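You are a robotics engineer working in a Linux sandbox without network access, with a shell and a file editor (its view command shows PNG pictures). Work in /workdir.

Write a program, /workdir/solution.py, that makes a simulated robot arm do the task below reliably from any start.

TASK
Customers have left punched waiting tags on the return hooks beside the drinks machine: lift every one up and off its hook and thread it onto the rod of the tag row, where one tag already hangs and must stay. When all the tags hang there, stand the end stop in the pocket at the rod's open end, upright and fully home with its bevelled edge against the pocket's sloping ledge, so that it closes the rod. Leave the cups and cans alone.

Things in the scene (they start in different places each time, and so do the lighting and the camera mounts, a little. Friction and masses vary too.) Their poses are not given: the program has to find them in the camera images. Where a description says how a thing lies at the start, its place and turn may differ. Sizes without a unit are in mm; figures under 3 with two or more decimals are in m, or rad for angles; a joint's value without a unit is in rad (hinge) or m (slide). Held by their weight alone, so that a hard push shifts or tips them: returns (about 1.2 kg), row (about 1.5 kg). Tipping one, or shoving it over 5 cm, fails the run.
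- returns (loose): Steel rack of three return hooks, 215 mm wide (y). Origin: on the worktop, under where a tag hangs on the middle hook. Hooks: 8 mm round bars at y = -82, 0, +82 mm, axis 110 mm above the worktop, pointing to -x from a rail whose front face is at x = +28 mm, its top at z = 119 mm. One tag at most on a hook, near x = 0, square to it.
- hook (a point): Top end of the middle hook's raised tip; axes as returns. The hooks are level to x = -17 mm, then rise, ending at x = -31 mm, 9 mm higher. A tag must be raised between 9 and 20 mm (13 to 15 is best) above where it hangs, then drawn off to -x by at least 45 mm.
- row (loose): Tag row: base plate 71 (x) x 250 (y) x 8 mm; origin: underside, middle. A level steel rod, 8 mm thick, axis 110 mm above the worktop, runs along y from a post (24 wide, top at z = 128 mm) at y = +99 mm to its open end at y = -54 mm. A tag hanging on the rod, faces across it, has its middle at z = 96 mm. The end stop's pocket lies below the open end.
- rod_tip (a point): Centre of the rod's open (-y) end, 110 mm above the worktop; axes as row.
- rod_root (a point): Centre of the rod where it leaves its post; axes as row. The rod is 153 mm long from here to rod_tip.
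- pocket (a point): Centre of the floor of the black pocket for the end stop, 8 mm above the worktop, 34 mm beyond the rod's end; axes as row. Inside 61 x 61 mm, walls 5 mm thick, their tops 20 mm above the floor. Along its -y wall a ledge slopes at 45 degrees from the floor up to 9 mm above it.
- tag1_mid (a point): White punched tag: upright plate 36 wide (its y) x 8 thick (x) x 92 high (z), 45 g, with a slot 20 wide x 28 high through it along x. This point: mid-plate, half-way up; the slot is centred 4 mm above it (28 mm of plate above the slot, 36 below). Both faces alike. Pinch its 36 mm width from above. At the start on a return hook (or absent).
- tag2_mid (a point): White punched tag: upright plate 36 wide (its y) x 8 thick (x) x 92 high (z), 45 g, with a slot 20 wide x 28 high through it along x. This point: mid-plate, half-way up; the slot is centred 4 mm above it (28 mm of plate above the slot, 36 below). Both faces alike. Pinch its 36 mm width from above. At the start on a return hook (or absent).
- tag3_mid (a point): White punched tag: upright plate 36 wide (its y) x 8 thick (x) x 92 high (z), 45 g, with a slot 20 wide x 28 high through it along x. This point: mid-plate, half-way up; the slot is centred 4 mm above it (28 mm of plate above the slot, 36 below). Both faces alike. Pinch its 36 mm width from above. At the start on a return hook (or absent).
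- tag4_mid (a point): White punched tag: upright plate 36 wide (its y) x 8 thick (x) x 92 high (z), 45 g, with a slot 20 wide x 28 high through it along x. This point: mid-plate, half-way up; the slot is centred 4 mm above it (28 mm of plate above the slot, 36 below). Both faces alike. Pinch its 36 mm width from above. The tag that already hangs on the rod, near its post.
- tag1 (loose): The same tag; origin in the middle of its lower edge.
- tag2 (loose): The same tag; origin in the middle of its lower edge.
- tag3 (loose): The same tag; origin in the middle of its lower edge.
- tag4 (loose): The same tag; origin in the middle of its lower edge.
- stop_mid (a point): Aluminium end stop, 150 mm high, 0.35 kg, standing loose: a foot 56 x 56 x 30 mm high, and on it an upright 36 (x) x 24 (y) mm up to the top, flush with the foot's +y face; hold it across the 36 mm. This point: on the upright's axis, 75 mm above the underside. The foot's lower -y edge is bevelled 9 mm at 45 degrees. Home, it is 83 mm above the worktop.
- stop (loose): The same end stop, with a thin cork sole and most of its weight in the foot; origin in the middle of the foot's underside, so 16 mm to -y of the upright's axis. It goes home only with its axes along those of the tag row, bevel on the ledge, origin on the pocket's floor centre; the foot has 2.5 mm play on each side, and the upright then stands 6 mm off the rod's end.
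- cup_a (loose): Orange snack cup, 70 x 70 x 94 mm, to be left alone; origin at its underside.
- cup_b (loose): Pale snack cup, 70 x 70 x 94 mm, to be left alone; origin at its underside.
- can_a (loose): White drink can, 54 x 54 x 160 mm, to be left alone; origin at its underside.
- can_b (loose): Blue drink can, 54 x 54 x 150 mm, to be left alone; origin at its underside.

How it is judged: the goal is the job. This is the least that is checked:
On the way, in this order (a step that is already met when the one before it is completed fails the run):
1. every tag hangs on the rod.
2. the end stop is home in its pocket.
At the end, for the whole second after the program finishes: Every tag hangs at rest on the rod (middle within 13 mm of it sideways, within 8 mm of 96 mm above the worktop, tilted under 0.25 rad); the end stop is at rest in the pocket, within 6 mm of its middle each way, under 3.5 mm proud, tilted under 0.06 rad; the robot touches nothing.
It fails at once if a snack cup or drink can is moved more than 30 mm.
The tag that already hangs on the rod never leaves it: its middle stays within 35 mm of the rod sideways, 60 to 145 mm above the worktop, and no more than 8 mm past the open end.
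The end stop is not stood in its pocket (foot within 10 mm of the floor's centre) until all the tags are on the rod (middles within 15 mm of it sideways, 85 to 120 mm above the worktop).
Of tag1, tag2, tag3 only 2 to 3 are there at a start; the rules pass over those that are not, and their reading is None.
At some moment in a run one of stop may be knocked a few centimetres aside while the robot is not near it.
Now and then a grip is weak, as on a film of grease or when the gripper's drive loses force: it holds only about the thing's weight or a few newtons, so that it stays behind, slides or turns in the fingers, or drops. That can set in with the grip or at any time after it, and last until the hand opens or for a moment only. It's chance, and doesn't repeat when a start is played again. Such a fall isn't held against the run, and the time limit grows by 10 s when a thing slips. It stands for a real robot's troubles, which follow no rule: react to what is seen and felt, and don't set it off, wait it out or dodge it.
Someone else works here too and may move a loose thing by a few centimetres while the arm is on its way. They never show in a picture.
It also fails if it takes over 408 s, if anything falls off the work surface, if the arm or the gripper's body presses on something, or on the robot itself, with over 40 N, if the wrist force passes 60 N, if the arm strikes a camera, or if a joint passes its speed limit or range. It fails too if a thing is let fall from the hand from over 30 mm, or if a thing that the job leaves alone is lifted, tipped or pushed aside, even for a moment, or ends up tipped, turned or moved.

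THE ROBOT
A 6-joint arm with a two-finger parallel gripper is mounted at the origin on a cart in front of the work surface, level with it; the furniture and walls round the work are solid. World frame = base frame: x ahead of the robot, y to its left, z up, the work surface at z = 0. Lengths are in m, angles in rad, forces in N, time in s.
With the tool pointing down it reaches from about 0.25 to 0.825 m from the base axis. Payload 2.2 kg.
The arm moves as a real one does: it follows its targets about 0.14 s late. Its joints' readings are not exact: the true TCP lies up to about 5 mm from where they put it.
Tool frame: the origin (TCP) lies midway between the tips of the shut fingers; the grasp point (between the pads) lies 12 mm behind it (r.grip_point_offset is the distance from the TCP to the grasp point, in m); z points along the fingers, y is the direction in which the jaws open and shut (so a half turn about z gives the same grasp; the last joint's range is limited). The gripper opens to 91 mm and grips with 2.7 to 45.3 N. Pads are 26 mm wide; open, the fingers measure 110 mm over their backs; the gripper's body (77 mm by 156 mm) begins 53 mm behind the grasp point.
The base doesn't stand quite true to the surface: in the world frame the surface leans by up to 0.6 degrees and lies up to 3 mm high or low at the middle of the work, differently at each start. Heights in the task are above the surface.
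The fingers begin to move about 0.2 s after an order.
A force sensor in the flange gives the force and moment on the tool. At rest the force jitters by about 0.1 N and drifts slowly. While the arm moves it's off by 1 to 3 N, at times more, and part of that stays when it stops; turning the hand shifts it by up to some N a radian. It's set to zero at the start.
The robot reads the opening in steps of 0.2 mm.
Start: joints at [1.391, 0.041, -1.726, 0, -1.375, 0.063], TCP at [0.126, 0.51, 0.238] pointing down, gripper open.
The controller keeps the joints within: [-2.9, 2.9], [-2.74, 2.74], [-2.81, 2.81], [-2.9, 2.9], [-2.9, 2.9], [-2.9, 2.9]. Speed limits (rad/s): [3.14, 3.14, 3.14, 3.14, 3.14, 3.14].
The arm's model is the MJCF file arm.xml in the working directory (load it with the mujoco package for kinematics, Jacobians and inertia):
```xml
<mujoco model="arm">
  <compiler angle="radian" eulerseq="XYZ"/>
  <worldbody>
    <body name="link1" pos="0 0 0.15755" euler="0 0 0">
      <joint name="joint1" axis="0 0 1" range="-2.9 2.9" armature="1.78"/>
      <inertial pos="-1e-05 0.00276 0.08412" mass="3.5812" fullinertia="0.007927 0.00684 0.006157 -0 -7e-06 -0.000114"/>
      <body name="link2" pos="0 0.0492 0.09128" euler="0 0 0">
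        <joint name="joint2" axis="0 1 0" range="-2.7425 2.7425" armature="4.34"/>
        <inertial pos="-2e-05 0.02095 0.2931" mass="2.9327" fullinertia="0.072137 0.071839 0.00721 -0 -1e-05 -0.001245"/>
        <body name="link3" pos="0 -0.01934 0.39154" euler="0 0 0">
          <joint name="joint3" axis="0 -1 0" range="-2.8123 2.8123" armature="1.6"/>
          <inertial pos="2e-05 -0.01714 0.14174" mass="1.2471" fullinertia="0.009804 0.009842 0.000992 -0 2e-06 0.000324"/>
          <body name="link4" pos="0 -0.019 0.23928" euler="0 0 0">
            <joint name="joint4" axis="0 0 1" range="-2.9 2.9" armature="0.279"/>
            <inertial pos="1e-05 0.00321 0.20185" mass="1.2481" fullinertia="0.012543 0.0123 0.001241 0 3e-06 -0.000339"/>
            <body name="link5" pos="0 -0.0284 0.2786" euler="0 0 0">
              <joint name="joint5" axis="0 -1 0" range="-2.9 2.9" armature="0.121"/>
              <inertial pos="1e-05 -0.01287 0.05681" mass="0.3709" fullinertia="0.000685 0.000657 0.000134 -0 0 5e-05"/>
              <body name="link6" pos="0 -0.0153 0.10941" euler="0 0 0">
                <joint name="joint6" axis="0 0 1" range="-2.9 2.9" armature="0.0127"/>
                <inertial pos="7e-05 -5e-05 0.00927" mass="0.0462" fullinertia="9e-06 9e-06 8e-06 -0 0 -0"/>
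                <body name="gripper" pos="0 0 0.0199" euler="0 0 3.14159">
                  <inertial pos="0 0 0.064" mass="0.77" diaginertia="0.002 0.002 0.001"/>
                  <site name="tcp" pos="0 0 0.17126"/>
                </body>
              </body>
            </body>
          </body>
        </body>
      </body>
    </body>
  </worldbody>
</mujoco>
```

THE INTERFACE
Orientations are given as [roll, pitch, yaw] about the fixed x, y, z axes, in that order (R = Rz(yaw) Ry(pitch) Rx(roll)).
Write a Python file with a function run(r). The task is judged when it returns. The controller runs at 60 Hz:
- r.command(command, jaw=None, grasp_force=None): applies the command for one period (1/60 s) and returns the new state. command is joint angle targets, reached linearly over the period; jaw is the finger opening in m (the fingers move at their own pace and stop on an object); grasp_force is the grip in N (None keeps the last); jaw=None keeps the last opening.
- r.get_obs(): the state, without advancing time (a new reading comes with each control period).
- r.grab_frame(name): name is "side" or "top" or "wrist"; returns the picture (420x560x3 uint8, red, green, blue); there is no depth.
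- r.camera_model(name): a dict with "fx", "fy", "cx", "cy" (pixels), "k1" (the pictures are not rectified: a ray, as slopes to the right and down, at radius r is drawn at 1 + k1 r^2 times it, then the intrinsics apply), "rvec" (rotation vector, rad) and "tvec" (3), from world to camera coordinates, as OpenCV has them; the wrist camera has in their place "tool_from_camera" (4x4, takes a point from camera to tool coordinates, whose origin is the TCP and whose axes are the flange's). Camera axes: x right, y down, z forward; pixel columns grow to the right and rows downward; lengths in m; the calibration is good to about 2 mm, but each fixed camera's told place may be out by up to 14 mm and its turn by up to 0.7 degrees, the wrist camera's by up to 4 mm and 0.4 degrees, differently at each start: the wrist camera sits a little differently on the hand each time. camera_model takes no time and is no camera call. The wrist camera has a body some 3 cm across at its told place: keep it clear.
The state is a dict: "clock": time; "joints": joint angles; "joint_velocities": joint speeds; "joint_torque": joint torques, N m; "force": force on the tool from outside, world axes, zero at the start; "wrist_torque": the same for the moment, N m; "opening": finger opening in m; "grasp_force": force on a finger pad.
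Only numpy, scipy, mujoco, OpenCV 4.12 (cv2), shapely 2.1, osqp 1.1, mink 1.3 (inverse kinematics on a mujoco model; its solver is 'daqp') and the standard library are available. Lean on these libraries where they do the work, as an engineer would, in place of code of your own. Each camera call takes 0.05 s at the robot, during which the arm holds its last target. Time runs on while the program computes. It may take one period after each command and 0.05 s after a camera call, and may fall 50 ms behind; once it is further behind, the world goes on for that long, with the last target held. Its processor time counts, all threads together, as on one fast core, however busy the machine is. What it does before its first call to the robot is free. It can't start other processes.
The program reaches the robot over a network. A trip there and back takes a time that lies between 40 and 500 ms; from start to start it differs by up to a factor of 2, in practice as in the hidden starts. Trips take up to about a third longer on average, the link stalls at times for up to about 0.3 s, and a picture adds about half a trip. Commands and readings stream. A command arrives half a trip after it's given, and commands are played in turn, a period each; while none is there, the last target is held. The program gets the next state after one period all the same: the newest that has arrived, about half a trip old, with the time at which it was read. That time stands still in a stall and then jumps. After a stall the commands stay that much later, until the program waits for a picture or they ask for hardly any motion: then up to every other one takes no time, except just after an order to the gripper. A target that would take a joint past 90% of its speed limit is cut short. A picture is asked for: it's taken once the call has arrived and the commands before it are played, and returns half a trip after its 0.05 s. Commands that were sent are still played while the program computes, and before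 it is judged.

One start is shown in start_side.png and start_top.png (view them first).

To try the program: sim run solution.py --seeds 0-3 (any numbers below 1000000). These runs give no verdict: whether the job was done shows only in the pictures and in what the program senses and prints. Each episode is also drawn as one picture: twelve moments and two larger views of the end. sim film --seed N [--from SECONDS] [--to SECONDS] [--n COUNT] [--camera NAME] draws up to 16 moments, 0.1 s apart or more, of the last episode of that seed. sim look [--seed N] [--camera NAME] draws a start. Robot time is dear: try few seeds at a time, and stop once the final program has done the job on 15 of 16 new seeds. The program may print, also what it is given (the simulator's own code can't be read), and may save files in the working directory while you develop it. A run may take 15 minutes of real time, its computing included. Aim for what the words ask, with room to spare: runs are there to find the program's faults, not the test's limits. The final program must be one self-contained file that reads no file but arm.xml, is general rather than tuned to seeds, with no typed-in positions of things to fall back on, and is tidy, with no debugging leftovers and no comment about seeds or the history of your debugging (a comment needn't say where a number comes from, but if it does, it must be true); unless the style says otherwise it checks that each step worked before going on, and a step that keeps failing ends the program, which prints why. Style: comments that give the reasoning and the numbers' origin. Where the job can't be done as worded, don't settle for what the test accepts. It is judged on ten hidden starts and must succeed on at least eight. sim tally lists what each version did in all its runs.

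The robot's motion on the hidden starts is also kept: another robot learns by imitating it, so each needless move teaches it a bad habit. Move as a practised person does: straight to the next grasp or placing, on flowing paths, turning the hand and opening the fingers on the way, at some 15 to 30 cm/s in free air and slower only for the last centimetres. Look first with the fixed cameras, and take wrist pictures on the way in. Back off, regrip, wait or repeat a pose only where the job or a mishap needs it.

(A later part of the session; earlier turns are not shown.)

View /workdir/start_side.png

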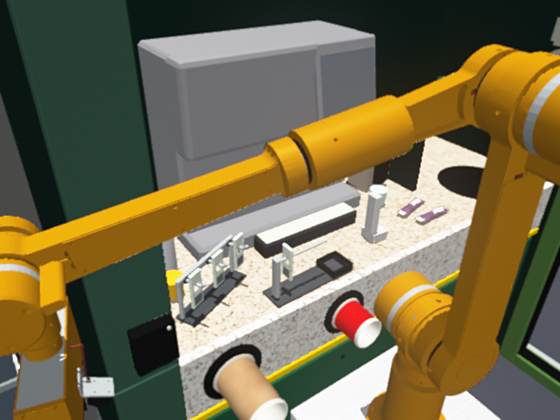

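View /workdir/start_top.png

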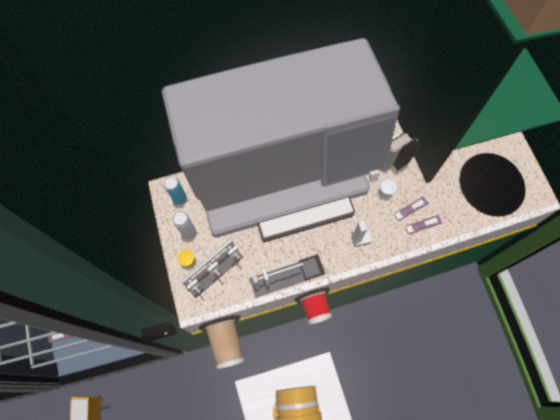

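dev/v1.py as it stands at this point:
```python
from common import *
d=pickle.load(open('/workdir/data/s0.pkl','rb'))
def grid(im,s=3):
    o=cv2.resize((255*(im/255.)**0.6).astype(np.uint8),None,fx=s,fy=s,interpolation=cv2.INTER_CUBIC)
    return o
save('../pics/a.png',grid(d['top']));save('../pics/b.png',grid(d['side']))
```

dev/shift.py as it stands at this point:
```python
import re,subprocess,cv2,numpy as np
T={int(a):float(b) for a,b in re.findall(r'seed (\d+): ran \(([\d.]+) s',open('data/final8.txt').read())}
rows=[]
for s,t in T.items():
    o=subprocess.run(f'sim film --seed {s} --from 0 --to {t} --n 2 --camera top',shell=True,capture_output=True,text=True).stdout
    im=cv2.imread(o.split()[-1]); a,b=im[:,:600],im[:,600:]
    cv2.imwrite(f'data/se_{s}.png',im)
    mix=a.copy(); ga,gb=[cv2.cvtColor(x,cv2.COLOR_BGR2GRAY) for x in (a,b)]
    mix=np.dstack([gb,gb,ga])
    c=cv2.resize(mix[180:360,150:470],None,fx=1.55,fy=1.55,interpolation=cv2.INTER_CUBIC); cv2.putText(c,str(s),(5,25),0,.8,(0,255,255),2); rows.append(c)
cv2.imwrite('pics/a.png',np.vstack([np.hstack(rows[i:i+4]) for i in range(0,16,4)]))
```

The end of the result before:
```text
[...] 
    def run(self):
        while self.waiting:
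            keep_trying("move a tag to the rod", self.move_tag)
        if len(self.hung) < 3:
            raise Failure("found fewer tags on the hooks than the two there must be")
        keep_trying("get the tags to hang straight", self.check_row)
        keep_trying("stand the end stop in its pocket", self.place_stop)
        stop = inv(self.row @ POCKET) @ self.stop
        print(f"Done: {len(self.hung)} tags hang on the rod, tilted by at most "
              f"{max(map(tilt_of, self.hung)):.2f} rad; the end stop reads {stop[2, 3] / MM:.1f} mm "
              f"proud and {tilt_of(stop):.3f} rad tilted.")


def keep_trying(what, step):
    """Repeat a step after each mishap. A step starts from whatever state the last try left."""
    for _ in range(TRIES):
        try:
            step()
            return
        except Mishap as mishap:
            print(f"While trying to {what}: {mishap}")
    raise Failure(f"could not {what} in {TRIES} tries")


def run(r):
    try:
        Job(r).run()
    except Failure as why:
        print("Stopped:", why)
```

```bash
cd /workdir && python - <<'E'
import subprocess,cv2,numpy as np
rows=[];row=[]
for t in np.arange(22.8,25.2,0.4):
    o=subprocess.run(f'sim film --seed 1013 --from {t:.1f} --to {t+.2:.1f} --n 2 --camera side',shell=True,capture_output=True,text=True).stdout
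    im=cv2.imread(o.split()[-1])
    for k in (0,1):
        c=cv2.resize(im[230:410,600*k+110:600*k+310],None,fx=2.4,fy=2.4,interpolation=cv2.INTER_CUBIC); cv2.putText(c,'%.1f'%(t+.2*k),(5,25),0,.8,(0,255,255),2); row.append(c)
row=row[:12]
cv2.imwrite('pics/a.png',np.vstack([np.hstack(row[i:i+4]) for i in range(0,12,4)]))
E
```

View /workdir/pics/a.png

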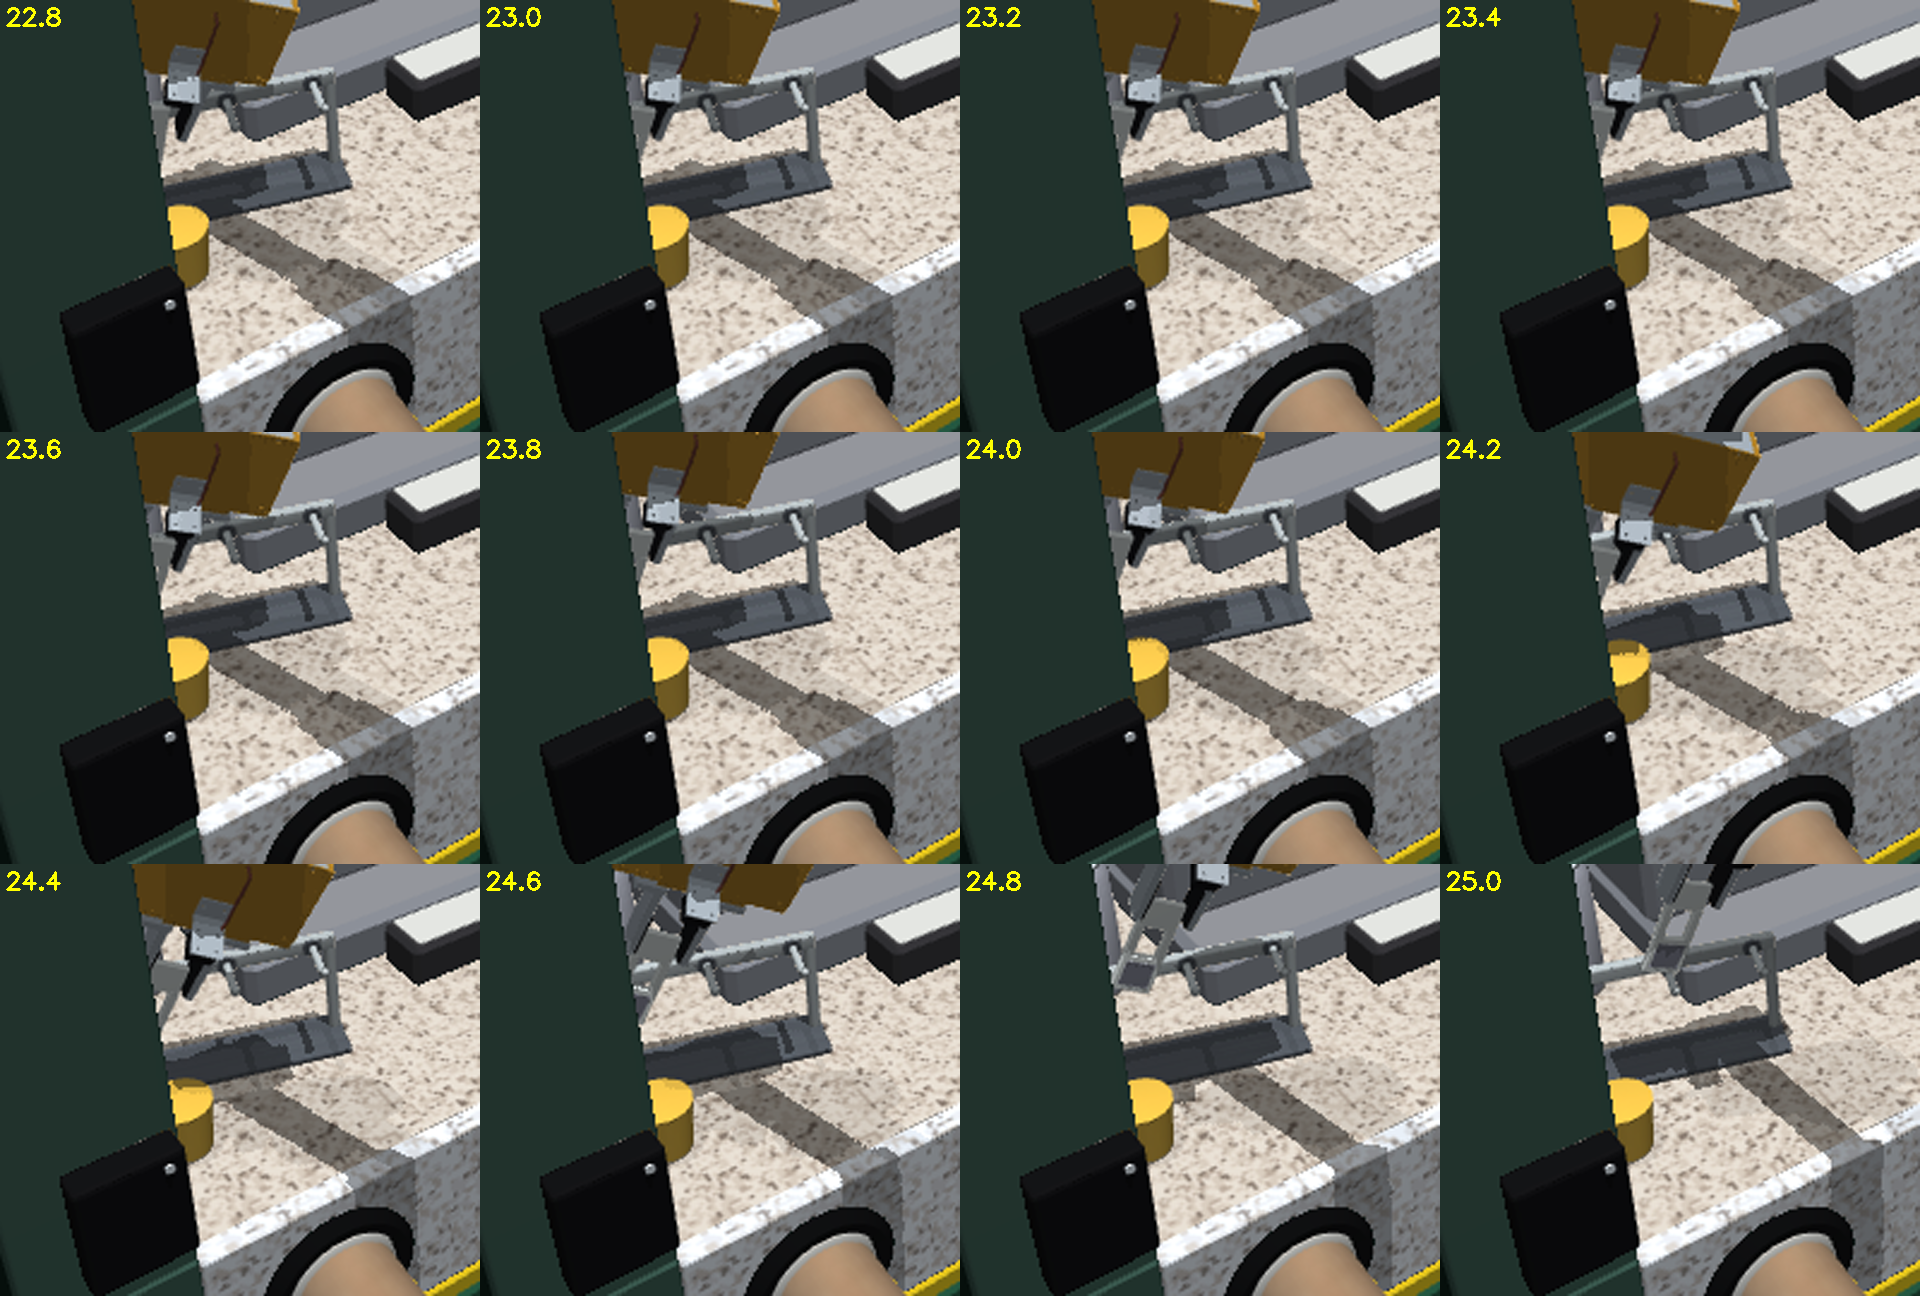

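```bash
cd /workdir && python - <<'E'
import subprocess,cv2,numpy as np
def f(t0,t1,cam):
    o=subprocess.run(f'sim film --seed 1013 --from {t0:.1f} --to {t1:.1f} --n 2 --camera {cam}',shell=True,capture_output=True,text=True).stdout
    im=cv2.imread(o.split()[-1]); return im[:,:600],im[:,600:]
w=[*f(21.2,23.8,'wrist'),*f(24.1,24.3,'wrist')]
t=[cv2.resize(x[220:325,150:290],(600,450),interpolation=cv2.INTER_CUBIC) for x in (*f(0,23.8,'top'),*f(24.2,26,'top'))]
cv2.imwrite('pics/a.png',cv2.resize(np.vstack([np.hstack(w),np.hstack(t)]),None,fx=.83,fy=.83,interpolation=cv2.INTER_AREA))
E
ls data | head -50; ls data/run*.pkl | wc -l; ls dev
```

View /workdir/pics/a.png

```text
all.txt
dev_v10
dev_v11
dev_v12
dev_v13
dev_v14
dev_v15
dev_v8
dev_v9
final.md5
final.txt
final2.txt
final3.txt
final4.txt
final5.txt
final6.txt
final7.txt
final8.txt
fit1.pkl
last.txt
last_113.txt
last_114.txt
last_123.txt
last_124.txt
last_125.txt
last_126.txt
last_128.txt
last_147.txt
last_320.txt
last_321.txt
last_607.txt
layouts.npy
o1
o2
o3
p1.pkl
p2_0.21869.pkl
p2_0.22294.pkl
p3.pkl
r_0.20748_224352.pkl
r_0.21096_219626.pkl
r_0.21319_222789.pkl
r_0.21319_222916.pkl
r_0.21658_221272.pkl
r_0.21676_219922.pkl
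r_0.21676_220967.pkl
r_0.21781_224258.pkl
r_0.21869_218860.pkl
r_0.21869_219626.pkl
r_0.21869_219940.pkl
31
build.sh
common.py
e1.py
ends.py
full.py
go.sh
inj.sh
inj_113.py
inj_114.py
inj_123.py
inj_124.py
inj_125.py
inj_126.py
inj_128.py
inj_147.py
inj_320.py
inj_321.py
inj_607.py
inject.py
old_sol.py
p_arm.py
p_find.py
p_head.py
p_job.py
p_shapes.py
p_vision.py
probe0.py
probe1.py
probe2.py
probe2_tail.py
probe3.py
probe3_tail.py
rec.py
rv.py
rv0.py
shift.py
sub.py
t1.py
t10.py
t11.py
t12.py
t13.py
t14.py
t15.py
t16.py
t17.py
t18.py
t2.py
t20.py
t21.py
t22.py
t23.py
t24.py
t25.py
t26.py
t27.py
t28.py
t29.py
t3.py
t30.py
t31.py
t32.py
t33.py
t34.py
t35.py
t36.py
t4.py
t40.py
t41.py
t42.py
t43.py
t44.py
t44b.py
t45.py
t46.py
t47.py
t48.py
t49.py
t5.py
t50.py
t51.py
t52.py
t53.py
t54.py
t55.py
t56.py
t57.py
t58.py
t59.py
t6.py
t60.py
t61.py
t62.py
t7.py
t8.py
t9.py
v0.py
v1.py
v2.py
v3.py
v4.py
v5.py
viz.py
```

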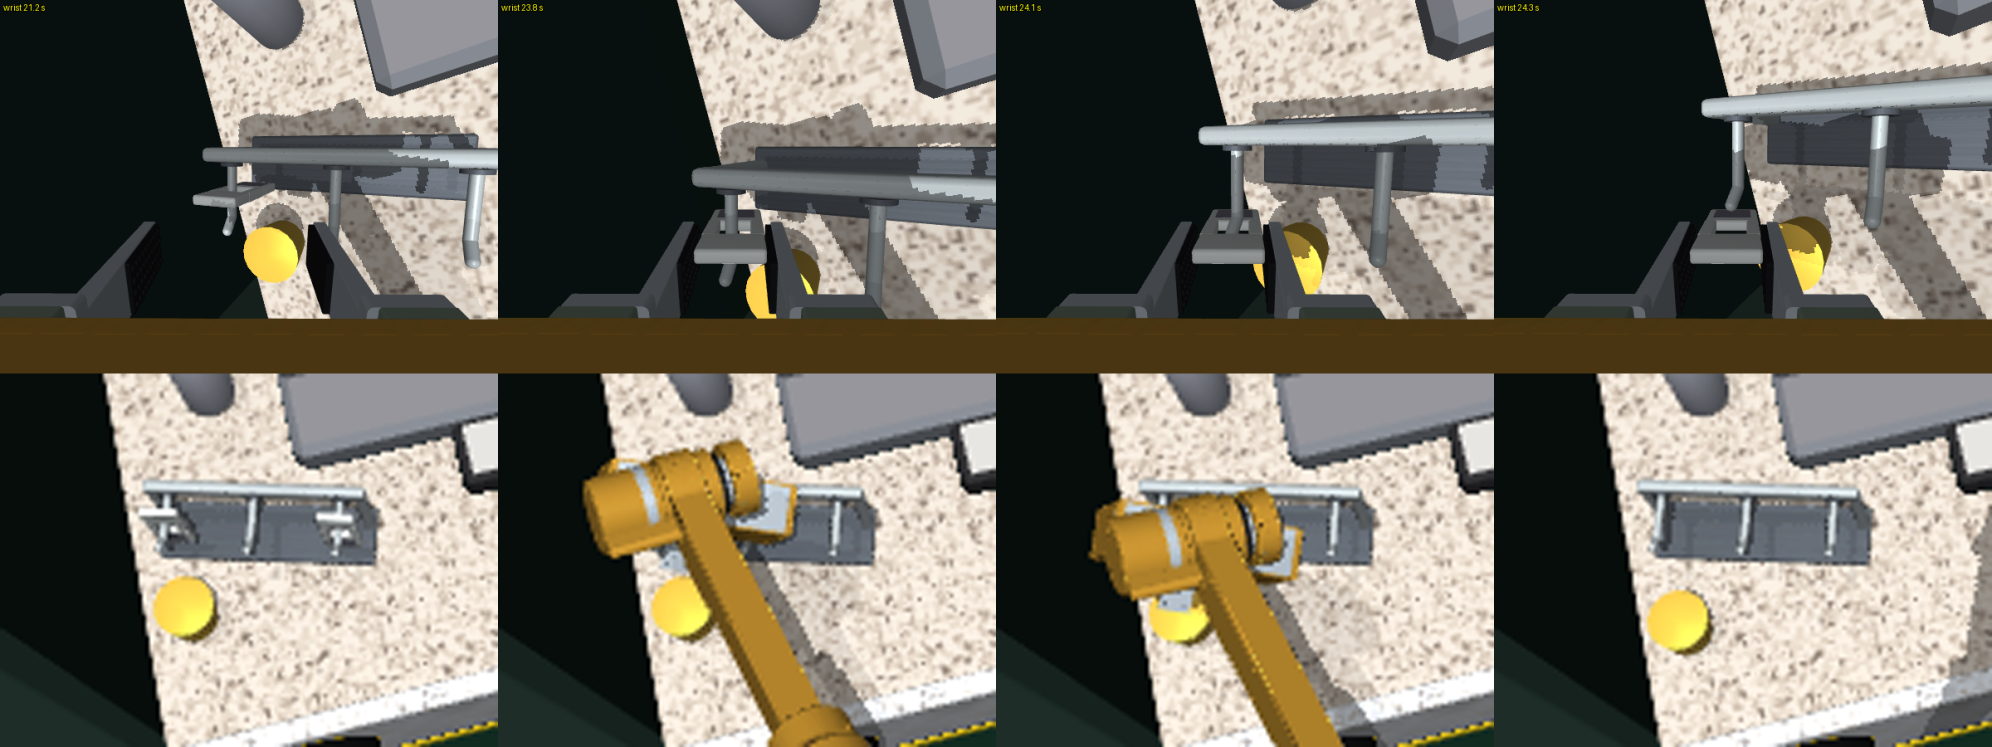

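```bash
cd /workdir && python - <<'E'
import re,subprocess,cv2,numpy as np
T={int(a):float(b) for a,b in re.findall(r'seed (\d+): ran \(([\d.]+) s',open('data/final8.txt').read())}
def ov(s,t0,t1,cam,crop):
    o=subprocess.run(f'sim film --seed {s} --from {t0:.1f} --to {t1:.1f} --n 2 --camera {cam}',shell=True,capture_output=True,text=True).stdout
    im=cv2.imread(o.split()[-1]); ga,gb=[cv2.cvtColor(x,cv2.COLOR_BGR2GRAY) for x in (im[:,:600],im[:,600:])]
    c=cv2.resize(np.dstack([gb,gb,ga])[crop],(500,300),interpolation=cv2.INTER_CUBIC); cv2.putText(c,f'{s} {cam} {t0:.0f}-{t1:.0f}',(5,290),0,.7,(0,255,255),2); return c
rows=[]
for s in (1000,1003,1006,1007,1011,1014,1015,1010):
    rows+= [ov(s,0,T[s]-(9 if s not in(1003,1010) else 3),'top',np.s_[170:350,150:450]), ov(s,0 if s in(1003,1010) else T[s]-9,T[s],'side',np.s_[170:380,130:480])]
cv2.imwrite('pics/a.png',np.vstack([np.hstack(rows[i:i+4]) for i in range(0,16,4)]))
E
```

View /workdir/pics/a.png

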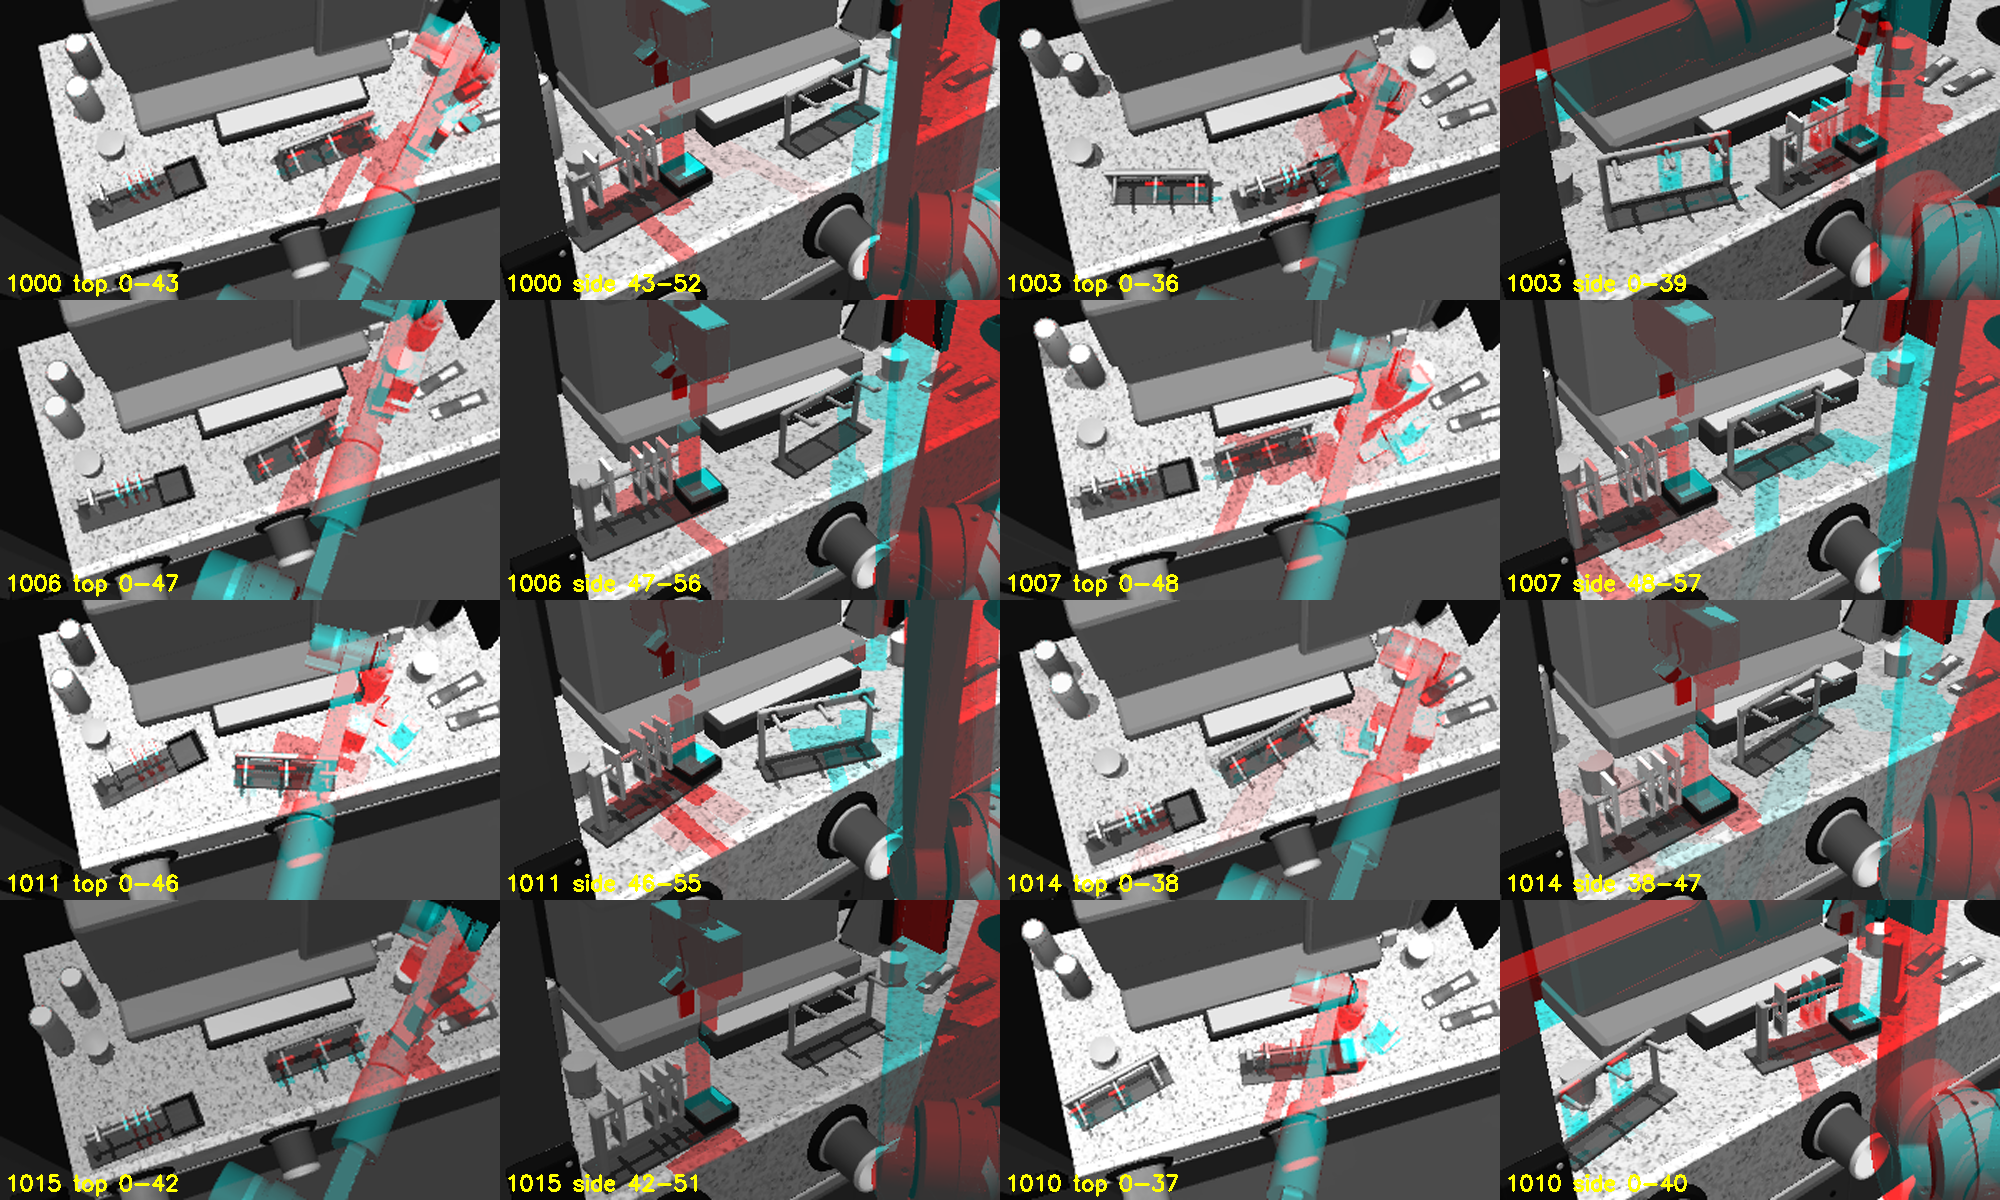

